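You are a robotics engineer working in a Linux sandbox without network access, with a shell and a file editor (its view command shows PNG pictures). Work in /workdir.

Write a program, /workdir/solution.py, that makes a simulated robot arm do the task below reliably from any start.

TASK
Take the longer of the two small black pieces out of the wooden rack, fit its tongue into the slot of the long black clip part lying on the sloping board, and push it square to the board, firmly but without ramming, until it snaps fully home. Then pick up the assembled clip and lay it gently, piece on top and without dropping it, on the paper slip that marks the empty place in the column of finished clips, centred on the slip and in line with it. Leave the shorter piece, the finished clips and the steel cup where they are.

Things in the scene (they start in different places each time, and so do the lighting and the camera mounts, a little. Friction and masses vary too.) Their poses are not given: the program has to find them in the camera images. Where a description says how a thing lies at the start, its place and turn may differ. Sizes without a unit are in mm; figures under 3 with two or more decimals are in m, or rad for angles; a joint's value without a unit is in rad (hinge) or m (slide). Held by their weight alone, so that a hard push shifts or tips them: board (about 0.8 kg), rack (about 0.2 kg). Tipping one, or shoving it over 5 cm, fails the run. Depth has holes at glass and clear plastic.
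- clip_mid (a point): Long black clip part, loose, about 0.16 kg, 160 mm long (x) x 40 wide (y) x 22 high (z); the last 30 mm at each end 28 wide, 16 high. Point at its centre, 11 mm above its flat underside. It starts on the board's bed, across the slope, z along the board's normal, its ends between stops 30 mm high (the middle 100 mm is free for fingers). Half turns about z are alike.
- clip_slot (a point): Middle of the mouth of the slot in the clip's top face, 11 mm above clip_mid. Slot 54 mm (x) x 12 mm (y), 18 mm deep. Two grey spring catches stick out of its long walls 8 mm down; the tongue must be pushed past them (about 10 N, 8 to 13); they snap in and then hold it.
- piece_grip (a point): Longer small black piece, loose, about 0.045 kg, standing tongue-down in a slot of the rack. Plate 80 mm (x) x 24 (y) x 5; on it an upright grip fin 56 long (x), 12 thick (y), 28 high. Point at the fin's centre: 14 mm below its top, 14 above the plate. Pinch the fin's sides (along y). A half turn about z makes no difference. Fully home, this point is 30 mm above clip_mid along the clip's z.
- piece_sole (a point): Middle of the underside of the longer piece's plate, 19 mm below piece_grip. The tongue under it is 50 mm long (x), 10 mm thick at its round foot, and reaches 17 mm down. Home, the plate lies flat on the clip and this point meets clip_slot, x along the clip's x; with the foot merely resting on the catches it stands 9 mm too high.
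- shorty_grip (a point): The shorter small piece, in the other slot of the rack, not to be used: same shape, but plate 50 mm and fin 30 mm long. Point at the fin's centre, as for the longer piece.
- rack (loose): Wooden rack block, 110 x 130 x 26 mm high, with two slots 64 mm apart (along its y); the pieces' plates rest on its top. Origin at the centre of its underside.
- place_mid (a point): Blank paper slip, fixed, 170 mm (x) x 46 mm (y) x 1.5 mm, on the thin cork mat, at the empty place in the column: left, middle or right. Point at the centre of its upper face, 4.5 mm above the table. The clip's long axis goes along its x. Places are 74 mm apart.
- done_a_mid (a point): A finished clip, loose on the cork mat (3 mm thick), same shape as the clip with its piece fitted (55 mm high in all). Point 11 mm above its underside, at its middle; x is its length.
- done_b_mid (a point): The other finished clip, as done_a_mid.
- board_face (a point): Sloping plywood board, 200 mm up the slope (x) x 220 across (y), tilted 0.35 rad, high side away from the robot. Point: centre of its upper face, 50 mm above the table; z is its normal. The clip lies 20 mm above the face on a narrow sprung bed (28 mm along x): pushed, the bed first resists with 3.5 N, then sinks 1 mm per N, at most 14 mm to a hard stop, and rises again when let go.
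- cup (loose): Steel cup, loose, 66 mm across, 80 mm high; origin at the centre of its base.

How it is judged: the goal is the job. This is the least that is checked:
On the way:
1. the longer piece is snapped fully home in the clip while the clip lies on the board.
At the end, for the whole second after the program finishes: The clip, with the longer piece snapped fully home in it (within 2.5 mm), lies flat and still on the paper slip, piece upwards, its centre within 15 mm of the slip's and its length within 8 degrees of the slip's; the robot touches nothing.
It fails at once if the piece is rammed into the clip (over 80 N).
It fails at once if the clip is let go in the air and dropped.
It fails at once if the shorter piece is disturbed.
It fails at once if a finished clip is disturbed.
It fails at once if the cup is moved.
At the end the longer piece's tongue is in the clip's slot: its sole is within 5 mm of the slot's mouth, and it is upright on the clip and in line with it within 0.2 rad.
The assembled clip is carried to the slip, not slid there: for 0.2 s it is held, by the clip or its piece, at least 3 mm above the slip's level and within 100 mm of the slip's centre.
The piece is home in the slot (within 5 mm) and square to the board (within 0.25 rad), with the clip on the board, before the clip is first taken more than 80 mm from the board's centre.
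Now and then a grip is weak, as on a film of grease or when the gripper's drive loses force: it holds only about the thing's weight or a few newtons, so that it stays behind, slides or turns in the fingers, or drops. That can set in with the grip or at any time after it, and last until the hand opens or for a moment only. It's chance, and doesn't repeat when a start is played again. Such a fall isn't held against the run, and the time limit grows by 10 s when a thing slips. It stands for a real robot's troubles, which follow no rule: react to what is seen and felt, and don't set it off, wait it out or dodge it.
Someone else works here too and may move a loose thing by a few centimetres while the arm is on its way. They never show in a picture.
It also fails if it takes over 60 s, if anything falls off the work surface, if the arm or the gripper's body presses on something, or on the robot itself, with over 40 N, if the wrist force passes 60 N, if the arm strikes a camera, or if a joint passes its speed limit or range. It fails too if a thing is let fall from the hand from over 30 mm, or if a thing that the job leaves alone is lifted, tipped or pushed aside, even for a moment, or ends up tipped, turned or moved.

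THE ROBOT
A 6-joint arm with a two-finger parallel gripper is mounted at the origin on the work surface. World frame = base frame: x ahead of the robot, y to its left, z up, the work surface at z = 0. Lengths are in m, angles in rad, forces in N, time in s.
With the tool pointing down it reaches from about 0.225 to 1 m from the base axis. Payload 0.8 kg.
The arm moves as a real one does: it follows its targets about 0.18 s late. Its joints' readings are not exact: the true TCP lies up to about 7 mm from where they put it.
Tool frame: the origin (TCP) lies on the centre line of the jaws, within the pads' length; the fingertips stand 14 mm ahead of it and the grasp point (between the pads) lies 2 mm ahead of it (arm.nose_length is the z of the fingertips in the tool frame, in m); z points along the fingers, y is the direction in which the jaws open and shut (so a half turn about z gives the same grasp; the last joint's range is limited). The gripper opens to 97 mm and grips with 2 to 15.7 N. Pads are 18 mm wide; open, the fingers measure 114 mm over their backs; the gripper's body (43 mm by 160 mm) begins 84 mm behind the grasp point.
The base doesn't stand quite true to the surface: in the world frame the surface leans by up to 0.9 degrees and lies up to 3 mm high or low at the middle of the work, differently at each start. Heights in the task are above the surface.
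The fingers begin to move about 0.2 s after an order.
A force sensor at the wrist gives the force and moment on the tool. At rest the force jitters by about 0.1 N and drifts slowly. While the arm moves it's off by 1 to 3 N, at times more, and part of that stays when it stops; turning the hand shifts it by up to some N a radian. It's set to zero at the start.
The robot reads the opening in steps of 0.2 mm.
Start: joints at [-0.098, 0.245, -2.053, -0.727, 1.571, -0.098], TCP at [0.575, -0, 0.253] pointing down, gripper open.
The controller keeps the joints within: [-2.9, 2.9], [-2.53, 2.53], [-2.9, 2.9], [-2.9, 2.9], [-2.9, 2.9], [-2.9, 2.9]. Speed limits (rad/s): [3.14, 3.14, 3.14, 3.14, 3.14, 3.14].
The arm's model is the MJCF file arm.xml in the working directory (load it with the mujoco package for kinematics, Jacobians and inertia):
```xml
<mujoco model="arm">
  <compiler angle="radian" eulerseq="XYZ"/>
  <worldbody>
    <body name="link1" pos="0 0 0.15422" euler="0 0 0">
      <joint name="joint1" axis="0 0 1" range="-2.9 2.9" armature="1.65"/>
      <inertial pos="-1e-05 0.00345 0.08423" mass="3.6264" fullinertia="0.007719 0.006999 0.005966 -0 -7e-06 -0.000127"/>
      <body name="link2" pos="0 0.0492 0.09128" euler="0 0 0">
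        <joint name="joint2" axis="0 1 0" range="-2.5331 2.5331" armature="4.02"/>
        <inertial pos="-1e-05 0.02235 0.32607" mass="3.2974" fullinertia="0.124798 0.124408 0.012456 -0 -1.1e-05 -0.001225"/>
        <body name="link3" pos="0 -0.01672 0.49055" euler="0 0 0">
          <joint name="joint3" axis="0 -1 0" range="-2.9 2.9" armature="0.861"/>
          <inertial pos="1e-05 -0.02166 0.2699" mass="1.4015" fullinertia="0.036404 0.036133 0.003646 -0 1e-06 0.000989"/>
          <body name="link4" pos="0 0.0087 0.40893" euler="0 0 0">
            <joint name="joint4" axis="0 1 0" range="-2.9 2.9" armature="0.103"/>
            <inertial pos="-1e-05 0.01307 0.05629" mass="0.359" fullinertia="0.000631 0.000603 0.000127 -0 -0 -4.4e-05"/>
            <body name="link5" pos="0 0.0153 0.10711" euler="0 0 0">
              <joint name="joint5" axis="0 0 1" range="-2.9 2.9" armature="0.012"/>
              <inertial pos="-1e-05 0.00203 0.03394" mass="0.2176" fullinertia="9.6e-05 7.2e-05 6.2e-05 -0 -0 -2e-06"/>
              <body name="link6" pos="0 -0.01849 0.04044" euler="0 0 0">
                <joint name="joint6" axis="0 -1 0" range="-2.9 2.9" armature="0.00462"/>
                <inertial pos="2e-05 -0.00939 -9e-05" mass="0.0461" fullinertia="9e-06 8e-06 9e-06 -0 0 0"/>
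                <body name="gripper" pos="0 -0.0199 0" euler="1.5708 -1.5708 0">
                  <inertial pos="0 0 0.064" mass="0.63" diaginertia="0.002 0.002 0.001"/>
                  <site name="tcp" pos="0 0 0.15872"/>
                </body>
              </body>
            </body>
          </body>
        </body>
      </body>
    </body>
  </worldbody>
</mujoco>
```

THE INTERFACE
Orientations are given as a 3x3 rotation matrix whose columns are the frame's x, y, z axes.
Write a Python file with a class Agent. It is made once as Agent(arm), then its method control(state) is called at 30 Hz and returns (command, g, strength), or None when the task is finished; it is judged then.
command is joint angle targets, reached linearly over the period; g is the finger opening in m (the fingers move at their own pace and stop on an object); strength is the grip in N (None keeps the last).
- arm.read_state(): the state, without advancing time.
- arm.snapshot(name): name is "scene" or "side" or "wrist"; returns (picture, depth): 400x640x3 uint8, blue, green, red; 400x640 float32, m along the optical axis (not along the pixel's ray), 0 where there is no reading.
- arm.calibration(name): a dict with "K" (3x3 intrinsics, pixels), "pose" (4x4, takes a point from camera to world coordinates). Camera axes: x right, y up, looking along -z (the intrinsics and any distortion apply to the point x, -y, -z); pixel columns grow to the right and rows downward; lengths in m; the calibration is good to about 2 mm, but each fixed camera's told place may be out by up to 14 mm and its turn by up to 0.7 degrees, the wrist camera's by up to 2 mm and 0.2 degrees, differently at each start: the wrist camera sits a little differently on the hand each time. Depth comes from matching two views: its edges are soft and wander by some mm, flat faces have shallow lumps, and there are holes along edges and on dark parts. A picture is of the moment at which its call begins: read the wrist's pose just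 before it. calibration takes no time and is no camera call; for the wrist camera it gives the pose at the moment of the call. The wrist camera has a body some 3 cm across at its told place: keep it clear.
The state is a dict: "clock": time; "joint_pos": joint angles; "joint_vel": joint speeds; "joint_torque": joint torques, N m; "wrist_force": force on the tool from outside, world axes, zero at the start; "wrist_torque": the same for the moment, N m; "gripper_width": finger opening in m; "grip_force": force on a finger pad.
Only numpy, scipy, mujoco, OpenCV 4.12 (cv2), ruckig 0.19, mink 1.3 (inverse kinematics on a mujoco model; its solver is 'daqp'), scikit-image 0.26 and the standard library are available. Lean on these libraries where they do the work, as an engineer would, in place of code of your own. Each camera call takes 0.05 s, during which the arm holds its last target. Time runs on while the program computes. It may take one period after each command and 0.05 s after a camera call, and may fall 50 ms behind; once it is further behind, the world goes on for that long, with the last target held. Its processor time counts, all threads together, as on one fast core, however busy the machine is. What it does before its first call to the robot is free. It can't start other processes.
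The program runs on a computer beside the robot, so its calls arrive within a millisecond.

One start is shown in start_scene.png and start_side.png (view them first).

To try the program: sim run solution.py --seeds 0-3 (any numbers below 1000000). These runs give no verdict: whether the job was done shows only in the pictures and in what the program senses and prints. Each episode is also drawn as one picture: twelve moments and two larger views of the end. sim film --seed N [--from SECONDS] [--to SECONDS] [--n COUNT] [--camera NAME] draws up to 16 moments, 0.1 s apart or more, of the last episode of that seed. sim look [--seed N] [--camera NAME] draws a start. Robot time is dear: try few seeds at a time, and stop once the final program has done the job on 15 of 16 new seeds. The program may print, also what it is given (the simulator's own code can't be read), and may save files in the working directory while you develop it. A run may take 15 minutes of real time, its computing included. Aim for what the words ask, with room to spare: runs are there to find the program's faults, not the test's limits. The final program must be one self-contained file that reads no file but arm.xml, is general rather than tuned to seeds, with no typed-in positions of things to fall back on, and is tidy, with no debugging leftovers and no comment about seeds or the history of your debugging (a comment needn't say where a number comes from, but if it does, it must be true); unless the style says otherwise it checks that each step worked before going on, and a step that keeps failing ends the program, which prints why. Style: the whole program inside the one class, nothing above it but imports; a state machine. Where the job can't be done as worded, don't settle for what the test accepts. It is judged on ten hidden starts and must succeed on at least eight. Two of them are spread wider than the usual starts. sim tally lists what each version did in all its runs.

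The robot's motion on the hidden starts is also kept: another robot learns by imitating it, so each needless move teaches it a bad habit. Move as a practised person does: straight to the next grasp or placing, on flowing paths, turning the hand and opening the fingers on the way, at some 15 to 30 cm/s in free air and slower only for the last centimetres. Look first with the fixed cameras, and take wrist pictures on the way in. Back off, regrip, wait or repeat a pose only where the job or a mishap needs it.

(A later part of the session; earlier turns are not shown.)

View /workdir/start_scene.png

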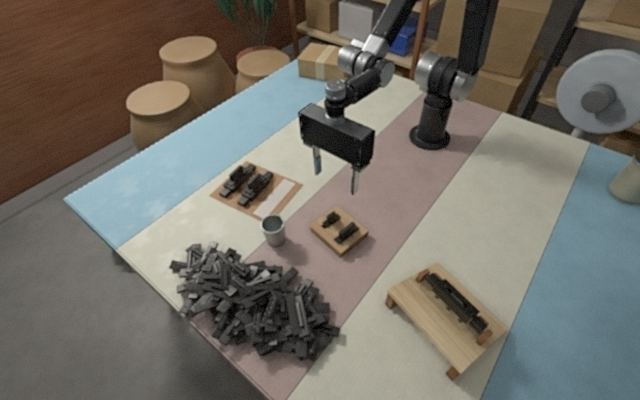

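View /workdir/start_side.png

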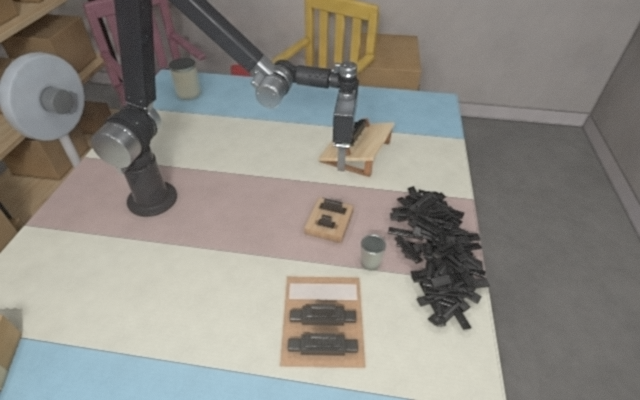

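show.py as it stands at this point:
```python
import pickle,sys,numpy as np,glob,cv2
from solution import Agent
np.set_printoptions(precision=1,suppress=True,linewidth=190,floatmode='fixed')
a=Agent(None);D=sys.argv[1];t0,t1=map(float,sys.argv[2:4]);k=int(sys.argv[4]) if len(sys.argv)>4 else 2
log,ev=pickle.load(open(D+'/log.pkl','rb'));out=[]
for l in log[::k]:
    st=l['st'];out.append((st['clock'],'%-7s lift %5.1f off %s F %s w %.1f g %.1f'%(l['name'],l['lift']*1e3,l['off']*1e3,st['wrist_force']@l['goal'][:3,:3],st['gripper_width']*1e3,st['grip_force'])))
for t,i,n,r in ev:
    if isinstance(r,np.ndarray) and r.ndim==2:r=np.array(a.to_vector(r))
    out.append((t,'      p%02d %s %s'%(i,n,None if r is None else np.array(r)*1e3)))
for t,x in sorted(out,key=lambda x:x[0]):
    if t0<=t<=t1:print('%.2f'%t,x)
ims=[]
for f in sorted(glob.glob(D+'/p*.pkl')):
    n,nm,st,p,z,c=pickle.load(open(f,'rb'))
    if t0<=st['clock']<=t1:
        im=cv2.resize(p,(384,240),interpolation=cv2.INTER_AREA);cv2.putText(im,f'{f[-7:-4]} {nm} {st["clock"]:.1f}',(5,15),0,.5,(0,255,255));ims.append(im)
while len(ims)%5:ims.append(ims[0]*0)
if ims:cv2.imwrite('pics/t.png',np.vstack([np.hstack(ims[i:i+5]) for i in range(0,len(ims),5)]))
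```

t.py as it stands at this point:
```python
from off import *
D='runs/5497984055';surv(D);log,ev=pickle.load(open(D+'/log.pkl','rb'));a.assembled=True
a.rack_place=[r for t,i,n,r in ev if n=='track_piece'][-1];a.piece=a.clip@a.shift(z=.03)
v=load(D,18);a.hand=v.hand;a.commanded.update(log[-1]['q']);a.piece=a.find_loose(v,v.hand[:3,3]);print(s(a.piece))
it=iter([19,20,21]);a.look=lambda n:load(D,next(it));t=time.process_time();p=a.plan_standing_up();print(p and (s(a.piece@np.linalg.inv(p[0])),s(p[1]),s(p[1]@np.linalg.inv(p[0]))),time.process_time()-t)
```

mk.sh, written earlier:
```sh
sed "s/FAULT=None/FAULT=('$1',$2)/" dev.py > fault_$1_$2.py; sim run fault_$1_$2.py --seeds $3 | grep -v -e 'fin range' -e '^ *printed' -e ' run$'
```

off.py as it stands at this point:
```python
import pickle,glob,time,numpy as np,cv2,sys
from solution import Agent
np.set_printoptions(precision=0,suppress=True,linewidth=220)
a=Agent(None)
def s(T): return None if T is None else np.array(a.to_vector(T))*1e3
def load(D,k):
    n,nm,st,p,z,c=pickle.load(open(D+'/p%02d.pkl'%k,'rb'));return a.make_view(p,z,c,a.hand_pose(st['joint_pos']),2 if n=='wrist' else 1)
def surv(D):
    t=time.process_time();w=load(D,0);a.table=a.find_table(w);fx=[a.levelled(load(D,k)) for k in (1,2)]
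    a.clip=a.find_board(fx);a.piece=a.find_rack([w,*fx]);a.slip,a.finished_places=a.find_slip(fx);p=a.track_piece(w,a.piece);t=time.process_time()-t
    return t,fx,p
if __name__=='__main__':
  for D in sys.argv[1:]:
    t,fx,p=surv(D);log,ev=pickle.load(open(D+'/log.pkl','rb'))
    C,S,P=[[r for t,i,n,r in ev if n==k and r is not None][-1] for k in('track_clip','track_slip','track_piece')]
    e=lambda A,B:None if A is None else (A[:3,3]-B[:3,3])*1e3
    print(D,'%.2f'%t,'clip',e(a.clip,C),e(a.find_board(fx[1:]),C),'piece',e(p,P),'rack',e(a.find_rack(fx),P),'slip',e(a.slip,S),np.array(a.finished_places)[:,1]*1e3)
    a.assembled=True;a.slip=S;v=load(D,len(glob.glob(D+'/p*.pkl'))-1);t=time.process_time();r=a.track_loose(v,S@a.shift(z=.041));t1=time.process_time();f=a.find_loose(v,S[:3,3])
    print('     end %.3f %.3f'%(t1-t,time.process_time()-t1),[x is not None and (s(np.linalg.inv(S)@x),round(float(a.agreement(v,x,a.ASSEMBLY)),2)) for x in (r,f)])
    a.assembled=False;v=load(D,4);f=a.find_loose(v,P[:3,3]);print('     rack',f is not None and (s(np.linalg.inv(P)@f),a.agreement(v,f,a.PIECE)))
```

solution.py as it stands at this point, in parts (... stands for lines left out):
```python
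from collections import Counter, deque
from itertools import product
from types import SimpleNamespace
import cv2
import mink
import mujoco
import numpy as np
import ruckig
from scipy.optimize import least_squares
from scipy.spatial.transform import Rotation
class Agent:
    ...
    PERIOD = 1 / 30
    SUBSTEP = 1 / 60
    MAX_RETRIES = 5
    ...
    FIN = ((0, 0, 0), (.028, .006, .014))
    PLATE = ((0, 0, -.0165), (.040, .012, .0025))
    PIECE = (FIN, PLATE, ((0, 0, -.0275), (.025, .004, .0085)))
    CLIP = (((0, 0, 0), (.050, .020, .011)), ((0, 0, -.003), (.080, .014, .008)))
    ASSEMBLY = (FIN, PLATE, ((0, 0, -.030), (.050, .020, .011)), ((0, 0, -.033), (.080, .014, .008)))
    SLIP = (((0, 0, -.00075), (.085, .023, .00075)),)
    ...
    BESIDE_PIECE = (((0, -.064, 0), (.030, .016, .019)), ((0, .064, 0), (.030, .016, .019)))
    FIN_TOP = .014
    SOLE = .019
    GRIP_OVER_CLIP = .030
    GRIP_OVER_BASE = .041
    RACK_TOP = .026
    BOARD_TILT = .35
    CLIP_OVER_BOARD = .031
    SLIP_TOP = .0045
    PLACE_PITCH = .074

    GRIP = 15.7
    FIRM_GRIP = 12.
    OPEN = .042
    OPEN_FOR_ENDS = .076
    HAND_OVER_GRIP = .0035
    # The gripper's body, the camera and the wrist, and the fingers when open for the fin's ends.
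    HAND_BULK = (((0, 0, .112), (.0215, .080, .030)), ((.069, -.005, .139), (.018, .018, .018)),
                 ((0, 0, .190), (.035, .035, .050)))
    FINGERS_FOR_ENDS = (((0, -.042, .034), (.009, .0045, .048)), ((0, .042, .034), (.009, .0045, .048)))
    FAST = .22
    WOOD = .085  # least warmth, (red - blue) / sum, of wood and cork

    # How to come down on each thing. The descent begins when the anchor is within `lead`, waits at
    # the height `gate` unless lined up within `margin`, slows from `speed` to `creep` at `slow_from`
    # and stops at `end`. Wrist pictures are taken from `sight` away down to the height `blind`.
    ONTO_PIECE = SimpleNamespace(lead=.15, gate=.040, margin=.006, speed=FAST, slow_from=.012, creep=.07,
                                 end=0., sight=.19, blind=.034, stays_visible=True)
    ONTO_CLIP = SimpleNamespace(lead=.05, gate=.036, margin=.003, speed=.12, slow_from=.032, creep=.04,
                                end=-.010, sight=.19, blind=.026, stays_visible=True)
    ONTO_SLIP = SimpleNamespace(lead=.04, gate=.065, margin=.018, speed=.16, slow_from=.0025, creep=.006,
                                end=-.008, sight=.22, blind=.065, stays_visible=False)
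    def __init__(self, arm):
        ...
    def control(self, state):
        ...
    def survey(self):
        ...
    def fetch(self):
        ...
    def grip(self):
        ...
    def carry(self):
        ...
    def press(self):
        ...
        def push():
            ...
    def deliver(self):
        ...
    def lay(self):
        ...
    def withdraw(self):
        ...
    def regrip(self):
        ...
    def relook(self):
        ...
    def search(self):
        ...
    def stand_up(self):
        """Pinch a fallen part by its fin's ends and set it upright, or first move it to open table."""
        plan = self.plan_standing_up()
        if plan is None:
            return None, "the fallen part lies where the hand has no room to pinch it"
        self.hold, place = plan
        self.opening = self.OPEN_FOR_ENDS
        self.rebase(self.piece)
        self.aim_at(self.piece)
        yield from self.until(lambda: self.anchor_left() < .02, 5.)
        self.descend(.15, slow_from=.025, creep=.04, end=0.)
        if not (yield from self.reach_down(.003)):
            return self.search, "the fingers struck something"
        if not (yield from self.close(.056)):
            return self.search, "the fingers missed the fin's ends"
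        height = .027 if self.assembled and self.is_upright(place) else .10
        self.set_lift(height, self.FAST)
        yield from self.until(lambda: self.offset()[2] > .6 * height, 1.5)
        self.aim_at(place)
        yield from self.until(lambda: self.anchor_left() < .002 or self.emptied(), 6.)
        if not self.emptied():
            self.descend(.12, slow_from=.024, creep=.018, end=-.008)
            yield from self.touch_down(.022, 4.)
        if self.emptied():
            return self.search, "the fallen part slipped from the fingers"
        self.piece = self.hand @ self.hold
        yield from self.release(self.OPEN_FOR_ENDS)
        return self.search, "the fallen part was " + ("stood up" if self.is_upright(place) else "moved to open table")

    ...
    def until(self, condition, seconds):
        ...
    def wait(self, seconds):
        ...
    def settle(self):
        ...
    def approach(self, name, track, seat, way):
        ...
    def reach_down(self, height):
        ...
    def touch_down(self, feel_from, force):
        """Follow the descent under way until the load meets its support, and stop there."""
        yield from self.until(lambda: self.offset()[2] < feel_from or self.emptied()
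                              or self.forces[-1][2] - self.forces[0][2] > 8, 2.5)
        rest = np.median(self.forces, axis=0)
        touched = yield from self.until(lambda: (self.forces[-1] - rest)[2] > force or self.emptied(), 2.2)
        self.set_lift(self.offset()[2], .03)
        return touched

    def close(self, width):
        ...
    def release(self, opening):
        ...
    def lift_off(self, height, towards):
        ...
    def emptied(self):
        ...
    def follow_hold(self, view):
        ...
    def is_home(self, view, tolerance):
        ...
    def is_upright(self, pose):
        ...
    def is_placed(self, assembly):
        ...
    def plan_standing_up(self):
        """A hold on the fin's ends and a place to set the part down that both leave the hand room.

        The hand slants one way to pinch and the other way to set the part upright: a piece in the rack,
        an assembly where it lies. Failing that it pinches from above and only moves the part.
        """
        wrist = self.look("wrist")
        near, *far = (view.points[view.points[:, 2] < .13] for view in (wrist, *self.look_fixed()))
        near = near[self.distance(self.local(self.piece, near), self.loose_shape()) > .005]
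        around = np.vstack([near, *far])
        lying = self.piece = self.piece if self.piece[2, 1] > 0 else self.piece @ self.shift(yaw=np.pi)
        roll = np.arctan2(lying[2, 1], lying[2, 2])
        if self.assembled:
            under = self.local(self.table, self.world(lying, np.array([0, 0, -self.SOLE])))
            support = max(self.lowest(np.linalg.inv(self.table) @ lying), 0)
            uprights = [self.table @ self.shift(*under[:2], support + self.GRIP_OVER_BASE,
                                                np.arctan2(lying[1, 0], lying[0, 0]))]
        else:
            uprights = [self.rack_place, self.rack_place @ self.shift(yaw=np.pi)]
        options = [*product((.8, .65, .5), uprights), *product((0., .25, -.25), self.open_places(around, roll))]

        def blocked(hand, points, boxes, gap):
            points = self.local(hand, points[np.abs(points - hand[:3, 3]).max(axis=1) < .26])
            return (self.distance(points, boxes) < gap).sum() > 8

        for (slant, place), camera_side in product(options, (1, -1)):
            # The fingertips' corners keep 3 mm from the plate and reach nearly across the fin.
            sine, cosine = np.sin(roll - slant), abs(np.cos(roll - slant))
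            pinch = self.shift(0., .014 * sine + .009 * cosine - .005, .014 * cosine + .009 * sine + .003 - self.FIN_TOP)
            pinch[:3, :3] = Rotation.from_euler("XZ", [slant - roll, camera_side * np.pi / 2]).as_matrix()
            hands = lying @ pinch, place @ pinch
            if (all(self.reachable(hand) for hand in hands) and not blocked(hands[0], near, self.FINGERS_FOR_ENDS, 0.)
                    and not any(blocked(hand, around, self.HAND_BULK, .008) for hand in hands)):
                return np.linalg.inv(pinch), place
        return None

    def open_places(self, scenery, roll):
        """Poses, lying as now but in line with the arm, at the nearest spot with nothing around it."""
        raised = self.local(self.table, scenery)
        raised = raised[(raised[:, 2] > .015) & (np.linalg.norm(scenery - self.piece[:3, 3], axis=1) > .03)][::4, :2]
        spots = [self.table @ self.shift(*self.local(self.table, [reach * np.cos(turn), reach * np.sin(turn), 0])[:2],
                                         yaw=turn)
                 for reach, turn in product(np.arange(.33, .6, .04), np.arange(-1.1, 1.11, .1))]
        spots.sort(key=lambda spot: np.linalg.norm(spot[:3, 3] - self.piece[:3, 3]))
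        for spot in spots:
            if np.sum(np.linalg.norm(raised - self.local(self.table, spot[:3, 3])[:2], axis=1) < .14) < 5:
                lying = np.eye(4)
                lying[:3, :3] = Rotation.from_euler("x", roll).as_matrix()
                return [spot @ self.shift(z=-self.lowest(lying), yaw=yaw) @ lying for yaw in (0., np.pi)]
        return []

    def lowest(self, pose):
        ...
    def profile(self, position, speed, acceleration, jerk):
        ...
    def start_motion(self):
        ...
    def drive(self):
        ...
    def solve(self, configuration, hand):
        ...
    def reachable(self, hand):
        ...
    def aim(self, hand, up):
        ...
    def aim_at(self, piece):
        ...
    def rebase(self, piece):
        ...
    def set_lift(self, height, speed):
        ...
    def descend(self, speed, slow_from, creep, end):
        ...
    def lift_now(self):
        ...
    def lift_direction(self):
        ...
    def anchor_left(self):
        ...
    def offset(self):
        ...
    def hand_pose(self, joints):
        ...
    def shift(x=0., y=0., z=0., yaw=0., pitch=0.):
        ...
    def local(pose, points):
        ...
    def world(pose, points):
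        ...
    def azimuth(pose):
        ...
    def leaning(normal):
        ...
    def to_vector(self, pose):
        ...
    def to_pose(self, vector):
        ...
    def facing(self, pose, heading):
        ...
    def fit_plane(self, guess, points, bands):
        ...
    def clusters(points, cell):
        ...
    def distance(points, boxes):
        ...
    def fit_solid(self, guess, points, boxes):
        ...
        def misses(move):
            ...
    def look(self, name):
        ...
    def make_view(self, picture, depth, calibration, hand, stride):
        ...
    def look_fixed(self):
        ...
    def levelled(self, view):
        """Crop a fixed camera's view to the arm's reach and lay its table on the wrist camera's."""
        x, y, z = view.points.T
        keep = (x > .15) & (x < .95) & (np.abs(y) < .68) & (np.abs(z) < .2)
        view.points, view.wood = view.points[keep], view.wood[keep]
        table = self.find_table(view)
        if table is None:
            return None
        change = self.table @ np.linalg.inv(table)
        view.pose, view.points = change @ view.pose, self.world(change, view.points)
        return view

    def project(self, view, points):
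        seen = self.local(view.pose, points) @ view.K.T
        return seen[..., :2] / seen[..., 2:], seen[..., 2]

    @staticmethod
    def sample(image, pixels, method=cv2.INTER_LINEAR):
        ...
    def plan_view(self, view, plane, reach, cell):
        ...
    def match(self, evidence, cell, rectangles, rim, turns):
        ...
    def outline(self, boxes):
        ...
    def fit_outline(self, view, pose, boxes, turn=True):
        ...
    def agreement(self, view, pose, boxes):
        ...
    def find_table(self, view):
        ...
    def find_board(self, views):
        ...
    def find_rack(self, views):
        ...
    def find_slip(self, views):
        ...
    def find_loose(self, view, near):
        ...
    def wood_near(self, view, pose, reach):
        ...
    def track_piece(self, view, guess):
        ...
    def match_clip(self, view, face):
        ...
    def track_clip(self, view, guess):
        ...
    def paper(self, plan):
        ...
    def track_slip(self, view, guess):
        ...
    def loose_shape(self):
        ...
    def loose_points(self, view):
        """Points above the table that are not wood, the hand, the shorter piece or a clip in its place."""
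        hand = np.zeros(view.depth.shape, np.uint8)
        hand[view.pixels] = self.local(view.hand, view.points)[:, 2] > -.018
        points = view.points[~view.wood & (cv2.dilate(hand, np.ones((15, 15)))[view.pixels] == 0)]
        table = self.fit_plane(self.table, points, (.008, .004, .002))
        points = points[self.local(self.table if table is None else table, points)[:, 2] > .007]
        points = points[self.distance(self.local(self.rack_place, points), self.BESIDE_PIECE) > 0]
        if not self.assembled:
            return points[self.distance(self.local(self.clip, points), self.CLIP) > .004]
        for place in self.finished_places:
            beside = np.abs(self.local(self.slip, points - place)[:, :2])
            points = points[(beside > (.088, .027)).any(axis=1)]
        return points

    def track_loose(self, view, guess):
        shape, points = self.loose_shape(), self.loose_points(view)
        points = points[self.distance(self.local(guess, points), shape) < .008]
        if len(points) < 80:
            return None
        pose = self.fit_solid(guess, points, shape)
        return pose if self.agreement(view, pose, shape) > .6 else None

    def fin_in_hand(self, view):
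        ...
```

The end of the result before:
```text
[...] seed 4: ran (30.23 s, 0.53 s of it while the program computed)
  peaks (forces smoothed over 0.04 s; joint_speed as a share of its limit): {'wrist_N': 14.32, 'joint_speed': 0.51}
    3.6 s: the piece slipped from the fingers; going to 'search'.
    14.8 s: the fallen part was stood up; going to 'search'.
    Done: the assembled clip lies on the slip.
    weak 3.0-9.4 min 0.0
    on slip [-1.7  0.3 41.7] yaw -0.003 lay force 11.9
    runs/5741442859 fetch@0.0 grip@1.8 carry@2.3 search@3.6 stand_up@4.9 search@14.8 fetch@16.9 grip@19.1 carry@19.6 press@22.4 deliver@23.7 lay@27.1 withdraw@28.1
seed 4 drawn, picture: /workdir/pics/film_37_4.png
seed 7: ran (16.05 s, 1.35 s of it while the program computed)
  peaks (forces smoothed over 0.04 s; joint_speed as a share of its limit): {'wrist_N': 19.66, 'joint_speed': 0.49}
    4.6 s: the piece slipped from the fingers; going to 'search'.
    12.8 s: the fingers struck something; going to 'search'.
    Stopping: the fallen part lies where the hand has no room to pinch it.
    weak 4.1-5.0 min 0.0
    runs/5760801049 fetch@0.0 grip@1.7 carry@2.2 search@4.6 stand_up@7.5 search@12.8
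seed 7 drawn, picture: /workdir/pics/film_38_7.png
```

```bash
cd /workdir; python show.py runs/5760801049 4.5 16 12 | cut -c1-110; cp pics/t.png pics/t2.png; python show.py runs/5708705859 9 32 15 | cut -c1-110; cat > t.py <<'E'
from off import *
D='runs/5708705859';surv(D);log,ev=pickle.load(open(D+'/log.pkl','rb'));a.assembled=True
a.rack_place=[r for t,i,n,r in ev if n=='track_piece'][-1]
t,k,_,a.piece=[e for e in ev if e[2]=='find_loose'][2]
v=load(D,k);a.hand=v.hand;a.commanded.update([l for l in log if l['st']['clock']<=t][-1]['q']);print(s(a.piece))
it=iter([k+1,k+2,k+3]);a.look=lambda n:load(D,next(it));R=a.reachable
def r(h):
    x=R(h);print(s(h),x);return x
a.reachable=r;a.plan_standing_up()
E
python t.py
```

View /workdir/pics/t2.png

```text
4.86 search  lift  40.4 off [-2.3  0.0 28.2] F [-0.6  0.4 -0.1] w 0.5 g 0.0
5.26 search  lift 123.8 off [ 2.3 25.7 68.7] F [-0.1  0.4  0.6] w 2.1 g 0.0
5.66 search  lift 150.0 off [-11.1  20.4 137.4] F [-0.6 -0.2 -0.8] w 58.1 g 0.0
5.99       p15 track_clip [ 522.3  307.7   80.8 1144.3 -141.1 -316.6]
5.99       p15 track_loose None
5.99       p15 find_loose None
6.11 search  lift 150.0 off [ 15.4 -34.5  76.7] F [-0.4 -0.2 -0.0] w 90.0 g 0.0
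6.51 search  lift 150.0 off [ 14.9 -30.9  92.5] F [-1.1  0.1 -0.1] w 90.0 g 0.0
6.91 search  lift 150.0 off [ 10.2 -20.6 114.8] F [-0.2 -0.0  0.0] w 90.0 g 0.0
7.31 search  lift 150.0 off [  5.3 -10.1 137.2] F [ 0.6 -0.0  0.8] w 90.0 g 0.0
7.54       p16 track_clip [ 524.9  308.6   81.1 1137.7 -138.9 -318.3]
7.54       p16 track_loose None
7.54       p16 find_loose [ 436.5  375.2   20.2 3623.1 1048.5  574.0]
8.66 stand_up lift 302.2 off [ 33.2 -49.9 302.2] F [ 0.3 -0.2 -0.1] w 90.0 g 0.0
9.06 stand_up lift 302.2 off [ 29.2 -44.0 302.7] F [ 0.2  0.6 -0.6] w 76.0 g 0.0
9.46 stand_up lift 302.2 off [ 20.6 -31.4 304.0] F [-0.9 -0.5 -1.1] w 76.0 g 0.0
9.86 stand_up lift 302.2 off [ 11.7 -18.6 305.9] F [0.4 1.2 0.0] w 76.0 g 0.0
10.26 stand_up lift 281.3 off [  3.0  -6.0 306.2] F [-1.1  0.8 -0.6] w 76.0 g 0.0
10.66 stand_up lift 221.3 off [  3.0   2.0 262.8] F [-1.4  0.9  1.3] w 76.0 g 0.0
11.06 stand_up lift 161.3 off [  3.8   2.7 202.5] F [-0.3  1.1  0.0] w 76.0 g 0.0
11.46 stand_up lift 101.3 off [  4.7   3.4 142.1] F [-0.5 -0.1 -0.2] w 76.0 g 0.0
11.86 stand_up lift  41.5 off [ 5.4  3.9 81.5] F [-1.3  0.3  0.1] w 76.0 g 0.0
12.26 stand_up lift  17.3 off [ 2.7  2.0 30.9] F [-0.4  0.1 -0.1] w 76.0 g 0.0
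12.66 stand_up lift   1.4 off [ 0.3  0.3 10.1] F [-0.5  1.1 -0.3] w 76.0 g 0.0
13.06 search  lift  24.7 off [1.5 1.0 4.0] F [-3.4 -3.1 15.4] w 76.0 g 7.4
13.46 search  lift 111.8 off [-19.2  23.1  49.9] F [ 0.4  0.2 -0.9] w 76.0 g 0.0
13.86 search  lift 150.0 off [ -8.2   5.1 132.3] F [-0.8 -0.2 -0.7] w 90.0 g 0.0
14.06       p20 track_clip [ 524.1  308.2   81.7 1138.6 -145.6 -318.7]
14.06       p20 track_loose [ 437.0  374.1   21.4  504.6 1018.9  560.2]
14.06       p20 find_loose [ 437.0  374.1   21.4  504.6 1018.9  560.2]
9.01 search  lift 150.0 off [ -0.5 -47.2 144.0] F [-0.7  0.5  0.7] w 89.5 g 0.0
9.34       p18 track_loose None
9.34       p18 find_loose [  428.1   241.9    10.0 -2106.2  -998.4 -1652.1]
10.20 stand_up lift 211.0 off [  93.7 -203.0  211.2] F [-0.3 -0.4 -0.2] w 90.0 g 0.0
10.70 stand_up lift 211.0 off [  67.9 -136.9  214.5] F [-1.5 -0.2 -0.8] w 76.0 g 0.0
11.20 stand_up lift 206.5 off [ 16.0 -24.0 214.8] F [-0.8  0.8  0.1] w 76.0 g 0.0
11.70 stand_up lift 135.1 off [  4.7   2.8 174.7] F [-0.5 -0.5 -0.4] w 76.0 g 0.0
12.20 stand_up lift  60.1 off [ 5.7  3.4 99.0] F [ 1.1 -1.3  0.8] w 76.0 g 0.0
12.70 stand_up lift  18.3 off [ 4.7  2.6 33.2] F [ 0.7 -0.4 -0.3] w 76.0 g 0.0
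13.20 stand_up lift   0.1 off [0.2 0.2 6.9] F [-0.6  0.3  0.4] w 76.0 g 0.0
13.70 stand_up lift   0.0 off [-0.4 -0.1  0.0] F [ 0.0  0.3 -0.0] w 55.7 g 15.7
14.20 stand_up lift  71.9 off [-0.9 -0.3 25.7] F [-0.0 -0.2 -2.5] w 55.7 g 15.7
14.70 stand_up lift 100.0 off [129.0 -45.7  90.7] F [-0.1  0.4 -2.2] w 55.7 g 15.7
15.20 stand_up lift 100.0 off [110.4 -36.4  95.6] F [-0.2  0.9 -1.2] w 55.7 g 15.7
15.70 stand_up lift 100.0 off [ 76.5 -24.8  96.8] F [-1.5 -1.7 -0.6] w 55.7 g 15.7
16.20 stand_up lift 100.0 off [ 42.6 -13.2  98.1] F [ 1.0 -1.1 -1.8] w 55.7 g 15.7
16.70 stand_up lift 100.0 off [10.3 -2.2 99.3] F [-0.2  0.3 -0.7] w 55.7 g 15.7
17.20 stand_up lift  53.0 off [ 2.8  1.2 80.6] F [ 0.4  0.2 -1.2] w 55.7 g 15.7
17.70 stand_up lift  21.3 off [ 1.9  0.7 28.5] F [-0.5 -0.7 -2.1] w 55.7 g 15.7
18.20 stand_up lift  12.3 off [ 0.1  0.2 16.3] F [ 0.6 -1.1 -2.0] w 55.7 g 15.7
18.70 stand_up lift   3.3 off [-0.4 -0.2  7.0] F [ 0.3 -0.5 -2.3] w 55.7 g 15.7
19.20 stand_up lift  -5.7 off [-1.1 -0.6 -2.1] F [ 0.2 -0.8 -0.3] w 55.7 g 15.7
19.70 search  lift   9.1 off [-2.2 -1.4 -5.0] F [ 0.9 -1.7  1.0] w 75.5 g 0.6
20.20 search  lift 113.2 off [-22.7  20.1  49.3] F [ 0.4 -1.1 -0.1] w 76.0 g 0.0
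20.70 search  lift 150.0 off [ -3.1   2.8 145.5] F [ 0.8 -0.7 -0.0] w 90.0 g 0.0
20.73       p22 track_loose [ 279.8  295.7   11.6  779.7 1381.3 1412.0]
20.73       p22 find_loose [ 279.8  295.7   11.6  779.7 1381.3 1412.0]
21.93 stand_up lift 152.9 off [  9.8  -6.7 169.1] F [ 0.1 -0.8 -0.7] w 76.1 g 0.0
22.43 stand_up lift  78.1 off [  4.0   3.2 114.2] F [ 0.5 -0.2 -0.4] w 76.0 g 0.0
22.93 stand_up lift  23.1 off [ 3.9  3.2 40.9] F [ 0.6 -0.7 -1.1] w 76.0 g 0.0
23.43 stand_up lift   3.1 off [ 0.5  0.6 12.0] F [ 0.3 -0.5  0.1] w 76.0 g 0.0
23.93 stand_up lift  -0.0 off [-0.6 -0.3  0.1] F [ 0.6 -0.3 -0.2] w 71.0 g 0.0
24.43 stand_up lift  43.1 off [-1.7 -1.2  5.7] F [ 0.1 -0.9 -2.0] w 56.0 g 15.7
24.93 stand_up lift 100.0 off [ 33.6 506.7  88.8] F [ 0.9 -0.2 -1.2] w 56.0 g 15.7
25.43 stand_up lift 100.0 off [ 30.9 448.4  99.3] F [ 1.2 -0.4 -1.3] w 56.0 g 15.7
25.93 stand_up lift 100.0 off [ 24.0 329.4  99.4] F [-0.1 -2.2 -1.5] w 56.0 g 15.7
26.43 stand_up lift 100.0 off [ 16.8 209.9  99.5] F [-1.2 -0.8 -1.3] w 56.0 g 15.7
26.93 stand_up lift 100.0 off [  6.9  92.3 101.0] F [-0.5 -1.1 -2.0] w 56.0 g 15.7
27.43 stand_up lift  92.4 off [  0.1   5.9 100.8] F [-0.0  0.0 -2.0] w 56.0 g 15.7
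27.93 stand_up lift  33.4 off [ 3.2 -3.3 59.3] F [ 0.1 -0.2 -3.1] w 56.0 g 15.7
28.43 stand_up lift  18.3 off [ 1.4 -1.4 22.6] F [-0.2 -0.1 -2.0] w 56.0 g 15.7
28.93 stand_up lift   9.3 off [ 0.1 -0.1 13.1] F [-0.1 -0.5 -1.9] w 56.0 g 15.7
29.43 stand_up lift   0.3 off [-0.7  0.8  4.1] F [ 0.5 -0.2 -1.5] w 56.0 g 15.7
29.93 stand_up lift  -3.4 off [-0.6  0.8 -2.7] F [-3.8  4.6 24.8] w 55.9 g 15.6
30.43 search  lift  51.4 off [ 0.6 -0.6 10.3] F [-1.1 -0.5 -0.9] w 76.0 g 0.0
30.93 search  lift 146.5 off [10.3 14.5 98.8] F [-0.3 -0.1 -0.6] w 89.4 g 0.0
31.23       p26 track_loose [  251.0  -209.5     9.3  -762.7  1446.8 -1313.6]
31.23       p26 find_loose [  251.0  -209.5     9.3  -762.7  1446.8 -1313.6]
[  251.  -209.     9.  -763.  1447. -1314.]
[ 247. -215.   19.  833.  610. -518.] True
[ 271. -188.   44.  855. -862.  780.] True
[  247.  -215.    19. -2308.   610.  -518.] True
[  271.  -188.    44. -2287.  -862.   780.] True
[ 248. -214.   19.  835.  499. -417.] True
[ 271. -188.   43.  857. -976.  878.] True
[  248.  -214.    19. -2306.   499.  -417.] True
[  271.  -188.    43. -2284.  -976.   878.] True
[ 249. -212.   19.  837.  388. -316.] True
[  270.  -189.    41.   859. -1090.   975.] True
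[  249.  -212.    19. -2304.   388.  -316.] True
[  270.  -189.    41. -2282. -1090.   975.] False
[ 247. -215.   19.  843.   16.   18.] True
[ 330.   -7.   21. 1571.    6.   19.] True
```

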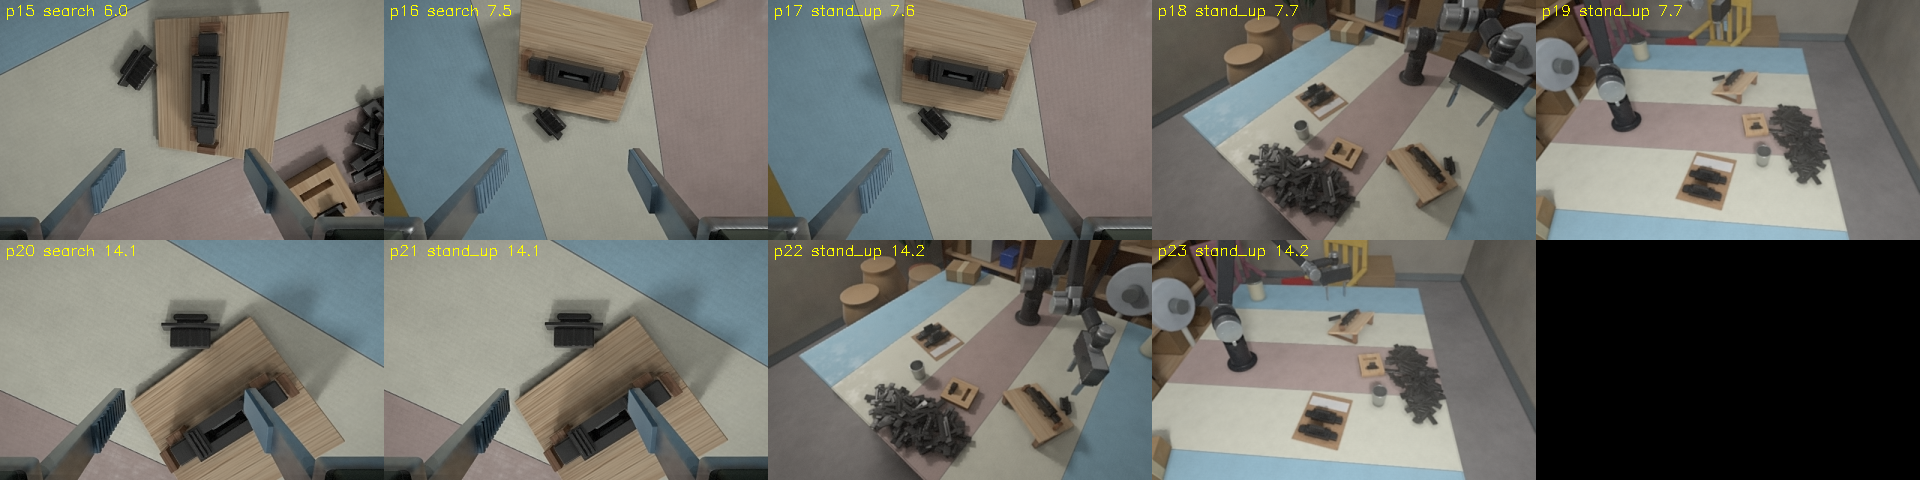

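```bash
cd /workdir; python - <<'E'
s=open('solution.py').read()
def rep(a,b):
    global s
    assert s.count(a)==1,a
    s=s.replace(a,b)
rep('''        near, *far = (view.points[view.points[:, 2] < .13] for view in (wrist, *self.look_fixed()))
        near = near[self.distance(self.local(self.piece, near), self.loose_shape()) > .005]
        around = np.vstack([near, *far])
''','''        near, *far = (self.scenery(view) for view in (wrist, *self.look_fixed()))
        near = near[self.distance(self.local(self.piece, near), self.loose_shape()) > .003]
        far = np.vstack([near[:0], *far])
        around = np.vstack([near, far[np.linalg.norm((far - self.piece[:3, 3])[:, :2], axis=1) > .12]])
''')
rep('''        options = [*product((.8, .65, .5), uprights), *product((0., .25, -.25), self.open_places(around, roll))]
''','''        options = [*product((.8, .65, .5), uprights, (.005,)),
                   *product((0., .3, -.3), self.open_places(around, roll), (.005, .001))]
''')
rep("for (slant, place), camera_side in","for (slant, place, reach), camera_side in")
rep("and reach nearly across the fin.","and reach past the fin's middle.")
rep('''            pinch = self.shift(0., .014 * sine + .009 * cosine - .005, .014 * cosine + .009 * sine + .003 - self.FIN_TOP)
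''','''            pinch = self.shift(y=.014 * sine + .009 * cosine - reach,
                               z=.014 * cosine + .009 * sine + .003 - self.FIN_TOP)
''')
rep('''            if (all(self.reachable(hand) for hand in hands) and not blocked(hands[0], near, self.FINGERS_FOR_ENDS, 0.)
                    and not any(blocked(hand, around, self.HAND_BULK, .008) for hand in hands)):
''','''            if (not blocked(hands[0], near, self.FINGERS_FOR_ENDS, .0015)
                    and not any(blocked(hand, around, self.HAND_BULK, .008) for hand in hands)
                    and all(self.reachable(hand) for hand in hands)):
''')
rep('''            points = self.local(hand, points[np.abs(points - hand[:3, 3]).max(axis=1) < .26])
            return (self.distance(points, boxes) < gap).sum() > 8
''','''            points = self.local(hand, points)
            points = points[(np.abs(points[:, :2]).max(axis=1) < .1) & (points[:, 2] > -.02)]
            return (self.distance(points, boxes) < gap).sum() > 4
''')
rep('''        raised = raised[(raised[:, 2] > .015) & (np.linalg.norm(scenery - self.piece[:3, 3], axis=1) > .03)][::4, :2]
''','''        raised = raised[raised[:, 2] > .015][::4, :2]
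''')
rep('''        view.points, view.wood = view.points[keep], view.wood[keep]
''','''        view.points, view.wood = view.points[keep], view.wood[keep]
        view.pixels = tuple(index[keep] for index in view.pixels)
''')
rep('''    def project(self''','''    def scenery(self, view):
        """The points below the raised hand, without the false ones that trail from steps in depth."""
        step = cv2.morphologyEx(view.depth, cv2.MORPH_GRADIENT, np.ones((5, 5)))[view.pixels]
        return view.points[(step < .04) & (view.points[:, 2] < .13)]

    def project(self''')
rep("OPEN_FOR_ENDS = .076","OPEN_FOR_ENDS = .070")
rep("(((0, -.042, .034), (.009, .0045, .048)), ((0, .042, .034)","(((0, -.039, .034), (.009, .0045, .048)), ((0, .039, .034)")
rep("slow_from=.024, creep=.018, end=-.008","slow_from=.024, creep=.015, end=-.008")
rep("self.forces[-1] - rest)[2] > force or self.emptied(), 2.2)","self.forces[-1] - rest)[2] > force or self.emptied(), 2.4)")
open('solution.py','w').write(s)
E
cat > t.py <<'E'
from off import *
for D,asm in (('runs/5708705859',1),('runs/5760801049',0),('runs/5527018158',1)):
  surv(D);log,ev=pickle.load(open(D+'/log.pkl','rb'));a.assembled=asm
  a.rack_place=[r for t,i,n,r in ev if n=='track_piece'][-1]
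  for t,k,_,P in [e for e in ev if e[2]=='find_loose']:
    v=load(D,k);a.hand=v.hand;a.commanded.update([l for l in log if l['st']['clock']<=t][-1]['q'])
    if P is None:
        a.piece=a.rack_place@a.shift(z=.3);ag=a.agreement
        def g(v,p,sh):
            x=ag(v,p,sh);print('   hyp',s(p),x);return x
        a.agreement=g;print('refind',s(a.find_loose(v,v.hand[:3,3])));del a.agreement;continue
    a.piece=P;it=iter([k+1,k+2,k+3]);a.look=lambda n:load(D,next(it));t=time.process_time();p=a.plan_standing_up()
    print(D,s(P),p and (s(a.piece@np.linalg.inv(p[0])),s(p[1])),'%.2f'%(time.process_time()-t))
E
python t.py
```

```text
runs/5708705859 [  428.   242.    10. -2106.  -998. -1652.] (array([ 423.,  245.,   20., -546.,   -7.,    4.]), array([ 339.,  231.,   13.,  581., 1611., 1091.])) 1.16
runs/5708705859 [ 280.  296.   12.  780. 1381. 1412.] (array([ 285.,  291.,   21., -774.,  547.,  584.]), array([268., 308.,  44., 803.,   6.,  19.])) 0.66
runs/5708705859 [  251.  -209.     9.  -763.  1447. -1314.] (array([ 247., -215.,   19.,  833.,  610., -518.]), array([ 263., -197.,   41., -728.,    6.,   19.])) 0.51
runs/5708705859 [ 327.    1.    9.  -54. 1964.  -60.] (array([  327.,    -6.,    19., -1602.,   800.,    -1.]), array([328.,  19.,  41., -22.,   6.,  19.])) 0.67
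runs/5708705859 [  229.  -287.     9.  -956.  1174. -1577.] (array([  224.,  -291.,    18., -2502.,   498.,  -626.]), array([ 244., -276.,   41., -921.,    6.,   19.])) 0.65
refind None
runs/5760801049 [ 436.  375.   20. 3623. 1049.  574.] (array([ 435.,  378.,   35., 2065.,   -9.,   16.]), array([330., 415.,  23., 904., 751., 942.])) 0.71
runs/5760801049 [ 437.  374.   21.  505. 1019.  560.] (array([ 435.,  377.,   37., 2074.,    1.,   -2.]), array([330., 415.,  23., 904., 731., 916.])) 0.77
runs/5527018158 [  573.   -91.    45. -2965.  1552.   287.] (array([ 574.,  -96.,   56., 1751.,  786.,  150.]), array([569., -72.,  66., 183.,  -7.,  -1.])) 0.48
runs/5527018158 [ 576. -101.   36.  179. 1914.  364.] (array([ 578., -108.,   46., 1758.,  784.,  158.]), array([573., -83.,  65., 191.,  -7.,  -1.])) 0.55
   hyp [571. -73.  66. 208. -22.   5.] 0.8190709046454768
   hyp [ 579. -102.   47.  197. 1798.  377.] 0.06458123107971746
   hyp [ 579. -102.   47.  199. 1790.  379.] 0.06243705941591138
   hyp [ 579. -102.   46.  198. 1806.  381.] 0.07193515704154002
   hyp [ 578. -101.   44.  199. 1845.  390.] 0.07598784194528875
   hyp [  561.   -47.    42.   271. -1938.  -490.] 0.05869797225186766
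   hyp [  561.   -47.    43.   270. -1931.  -488.] 0.05549626467449306
   hyp [  570.   -45.    58.   373. -1032.  -162.] 0.1099116781157998
refind [571. -73.  66. 208. -22.   5.]
   hyp [  570.   -73.    66. -2936.   -16.     1.] 0.8366336633663366
   hyp [  570.   -73.    66. -2936.   -17.     1.] 0.8378712871287128
   hyp [  567.   -43.    55. -2960. -1542.  -278.] 0.03285870755750274
   hyp [  566.   -45.    40. -2952. -1999.  -393.] 0.060546875
   hyp [  569.   -57.    20. -3001. -2349.  -393.] 0.19795918367346937
   hyp [  577.  -102.    46. -2911.  1806.   415.] 0.06747230614300101
   hyp [  577.  -102.    45. -2912.  1828.   420.] 0.06786427145708583
   hyp [  570.   -73.    66. -2935.   -16.     1.] 0.8366336633663366
refind [  570.   -73.    66. -2936.   -17.     1.]
```

```bash
cd /workdir; cat > t.py <<'E'
from off import *
D='runs/5760801049';surv(D);log,ev=pickle.load(open(D+'/log.pkl','rb'));a.rack_place=[r for t,i,n,r in ev if n=='track_piece'][-1]
v=load(D,15);a.clip=a.track_clip(v,a.clip);im=pickle.load(open(D+'/p15.pkl','rb'))[3].copy()
for i,g in enumerate(a.clusters(a.loose_points(v),.003)):
    c=g.mean(0);al=np.linalg.svd(g-c,full_matrices=False)[2][0];print(len(g),c*1e3,np.ptp(np.percentile((g-c)@al,[.5,99.5]))*1e3)
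    uv=a.project(v,g)[0].round().astype(int);im[uv[:,1],uv[:,0]]=[(0,255,0),(0,0,255),(255,0,0),(0,255,255),(255,0,255)][i%5]
cv2.imwrite('pics/t.png',cv2.resize(im,None,fx=2,fy=2))
E
python t.py
```

View /workdir/pics/t.png

```text
1203 [766.  85.  22.] 163.48222036398911
742 [434. 377.  22.] 152.7982561425881
354 [748. -39.  18.] 64.95340794523499
30 [610. 394.  33.] 56.3987277128024
28 [507. 329.  53.] 54.281666250435265
```

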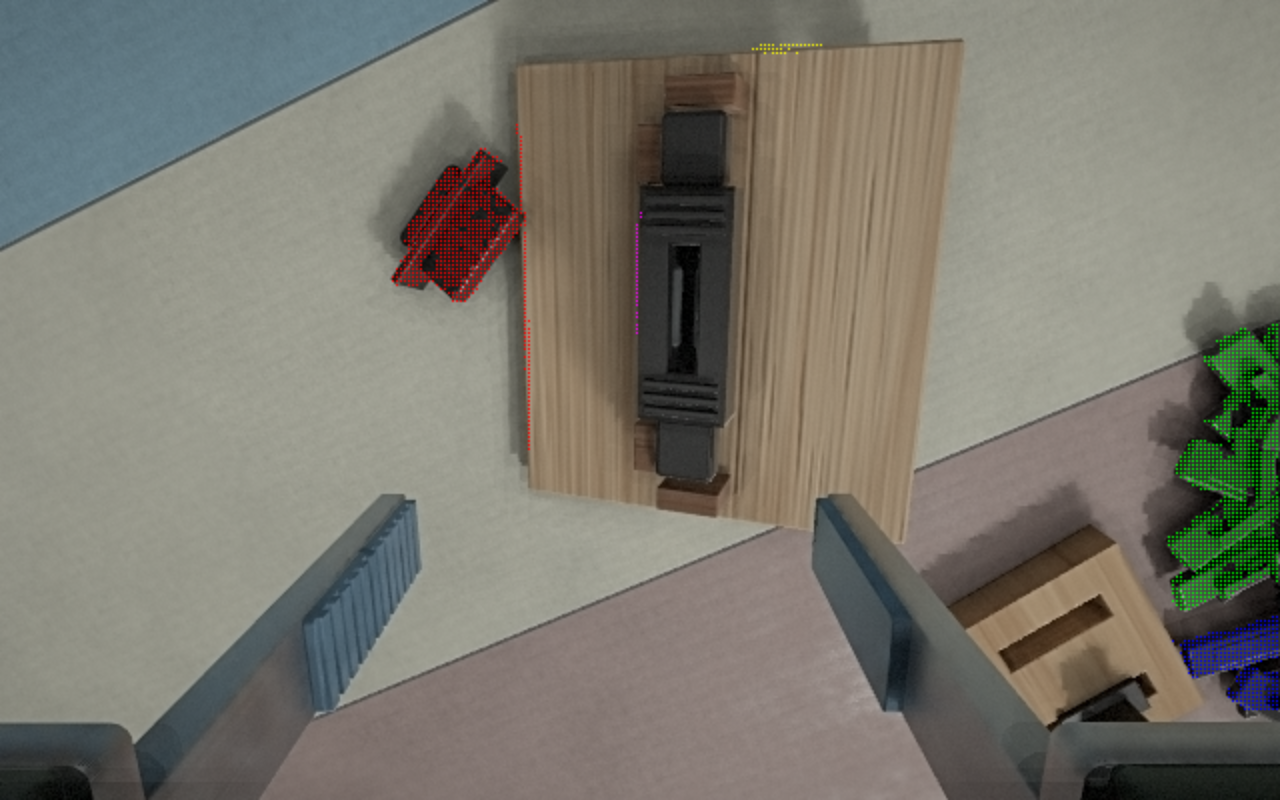

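```bash
cd /workdir; python - <<'E'
s=open('solution.py').read()
i=s.index("        hand = np.zeros(view.depth.shape, np.uint8)");j=s.index("    def track_loose")
s=s[:i]+'''        cells = tuple(index // 2 for index in view.pixels)

        def reshaped(marks, operation, size):
            image = np.zeros(np.floor_divide(view.depth.shape, 2), np.uint8)
            image[cells] = marks
            return cv2.morphologyEx(image, operation, np.ones((size, size)))[cells] > 0

        table = self.fit_plane(self.table, view.points[~view.wood], (.008, .004, .002))
        keep = ~view.wood & (self.local(self.table if table is None else table, view.points)[:, 2] > .007)
        keep &= ~reshaped(self.local(view.hand, view.points)[:, 2] > -.018, cv2.MORPH_DILATE, 7)
        points = view.points[reshaped(keep, cv2.MORPH_OPEN, 2) & keep]
        points = points[self.distance(self.local(self.rack_place, points), self.BESIDE_PIECE) > 0]
        if not self.assembled:
            return points[self.distance(self.local(self.clip, points), self.CLIP) > .004]
        for place in self.finished_places:
            beside = np.abs(self.local(self.slip, points - place)[:, :2])
            points = points[(beside > (.088, .027)).any(axis=1)]
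        return points

'''+s[j:]
s=s.replace("def reshaped","def filtered").replace("reshaped(","filtered(")
open('solution.py','w').write(s)
s=open('off.py').read().replace("a.assembled=True;a.slip=S","a.rack_place=P;a.piece=P@a.shift(z=.5);a.assembled=True;a.slip=S");open('off.py','w').write(s)
E
python t.py; python off.py old/4* | grep -v ' clip' | cut -c1-150; bash mk.sh deliver 0.9 10; bash mk.sh carry 1.6 7
```

```text
1034 [766.  83.  22.] 159.97394865433606
542 [433. 380.  24.] 76.44727234174037
291 [748. -40.  18.] 63.936864024843764
     end 0.032 0.218 [(array([ 0., -1., 42.,  3., -0.,  5.]), 0.81), (array([    0.,    -1.,    42., -3140.,     7.,     5.]), 0.83)]
     rack (array([  -0.,    1.,   -2., 3141.,   25.,   -4.]), np.float64(0.7983870967741935))
     end 0.032 0.194 [(array([ 0., -1., 42.,  7., -0., -4.]), 0.86), (array([    0.,    -1.,    42., -3154.,     4.,    -1.]), 0.84)]
     rack (array([   -1.,    -0.,    -3., -3135.,    -3.,    -7.]), np.float64(0.8790322580645161))
     end 0.031 0.210 [(array([-0.,  0., 42., -4., -8., -1.]), 0.84), False]
     rack (array([  -2.,    1.,   -2., 3161.,    2.,   -4.]), np.float64(0.8438661710037175))
     end 0.030 0.206 [(array([-1., -1., 42., 13., -8., -2.]), 0.85), False]
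     rack (array([   1.,    1.,   -1., 3152.,   -6.,    3.]), np.float64(0.751004016064257))
     end 0.026 0.215 [(array([-0., -0., 42., -7.,  2.,  0.]), 0.85), (array([    0.,    -1.,    42., -3139.,     5.,     2.]), 0.86)]
     rack (array([  -1.,    0.,   -1., 3150.,  -39.,   -1.]), np.float64(0.8205128205128205))
     end 0.036 0.206 [(array([-1.,  0., 41.,  1., -3.,  2.]), 0.81), (array([  -1.,    0.,   41., 3148.,   -2.,    2.]), 0.82)]
     rack (array([   -3.,    -1.,    -1., -3143.,    11.,   -12.]), np.float64(0.7))
     end 0.030 0.215 [(array([ 0., -0., 42.,  4., -2.,  1.]), 0.86), (array([   -0.,    -1.,    42., -3144.,     8.,     3.]), 0.86)]
     rack (array([   -2.,    -0.,    -1., -3145.,   -32.,    -5.]), np.float64(0.8699551569506726))
     end 0.032 0.203 [(array([-1., -0., 41.,  3., -6., -0.]), 0.87), (array([   -1.,    -0.,    42., -3147.,    -1.,     2.]), 0.87)]
     rack (array([  -1.,    1.,   -2., 3126.,  -11.,    2.]), np.float64(0.7883817427385892))
     end 0.027 0.207 [(array([ 0.,  0., 41.,  3.,  4.,  0.]), 0.85), (array([    0.,    -0.,    41., -3142.,     6.,     0.]), 0.85)]
     rack (array([   -3.,    -0.,    -2., -3116.,    10.,    -1.]), np.float64(0.9097222222222222))
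     end 0.031 0.204 [(array([  0.,  -1.,  42., -11.,  11.,   1.]), 0.84), False]
     rack (array([   -1.,    -1.,    -2., -3134.,   -32.,     1.]), np.float64(0.7400881057268722))
seed 10: ran (46.75 s, 0.67 s of it while the program computed)
  peaks (forces smoothed over 0.04 s; joint_speed as a share of its limit): {'wrist_N': 26.39, 'joint_speed': 0.61}
    2.8 s: the piece slipped from the fingers; going to 'search'.
    5.9 s: the piece slipped from the fingers; going to 'search'.
    14.4 s: the clip slipped from the fingers; going to 'search'.
    26.1 s: the fallen part was moved to open table; going to 'search'.
    35.2 s: the fallen part was stood up; going to 'search'.
    Done: the assembled clip lies on the slip.
    weak 2.4-30.6 min 0.0
    on slip [-0.4 -0.8 41.7] yaw -0.009 lay force 8.2
    runs/5897762227 fetch@0.0 grip@1.7 carry@2.2 search@2.8 fetch@3.6 grip@4.9 carry@5.3 search@5.9 fetch@6.9 grip@8.2 carry@8.6 press@11.4 deliver@12.8 search@14.4 stand_up@15.7 search@26.1 stand_up@27.4 search@35.2 fetch@37.3 grip@39.9 deliver@40.3 lay@43.6 withdraw@44.6
seed 10 drawn, picture: /workdir/pics/film_39_10.png
seed 7: ran (32.97 s, 0.46 s of it while the program computed)
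  peaks (forces smoothed over 0.04 s; joint_speed as a share of its limit): {'wrist_N': 15.54, 'joint_speed': 0.52}
    4.6 s: the piece slipped from the fingers; going to 'search'.
    17.4 s: the fallen part was stood up; going to 'search'.
    Done: the assembled clip lies on the slip.
    weak 4.1-12.4 min 0.0
    on slip [-0.5 -0.5 41.5] yaw 0.006 lay force 10.3
    runs/5929856169 fetch@0.0 grip@1.7 carry@2.2 search@4.6 stand_up@7.4 search@17.4 fetch@19.4 grip@21.6 carry@22.1 press@24.8 deliver@26.2 lay@29.6 withdraw@30.8
seed 7 drawn, picture: /workdir/pics/film_40_7.png
```

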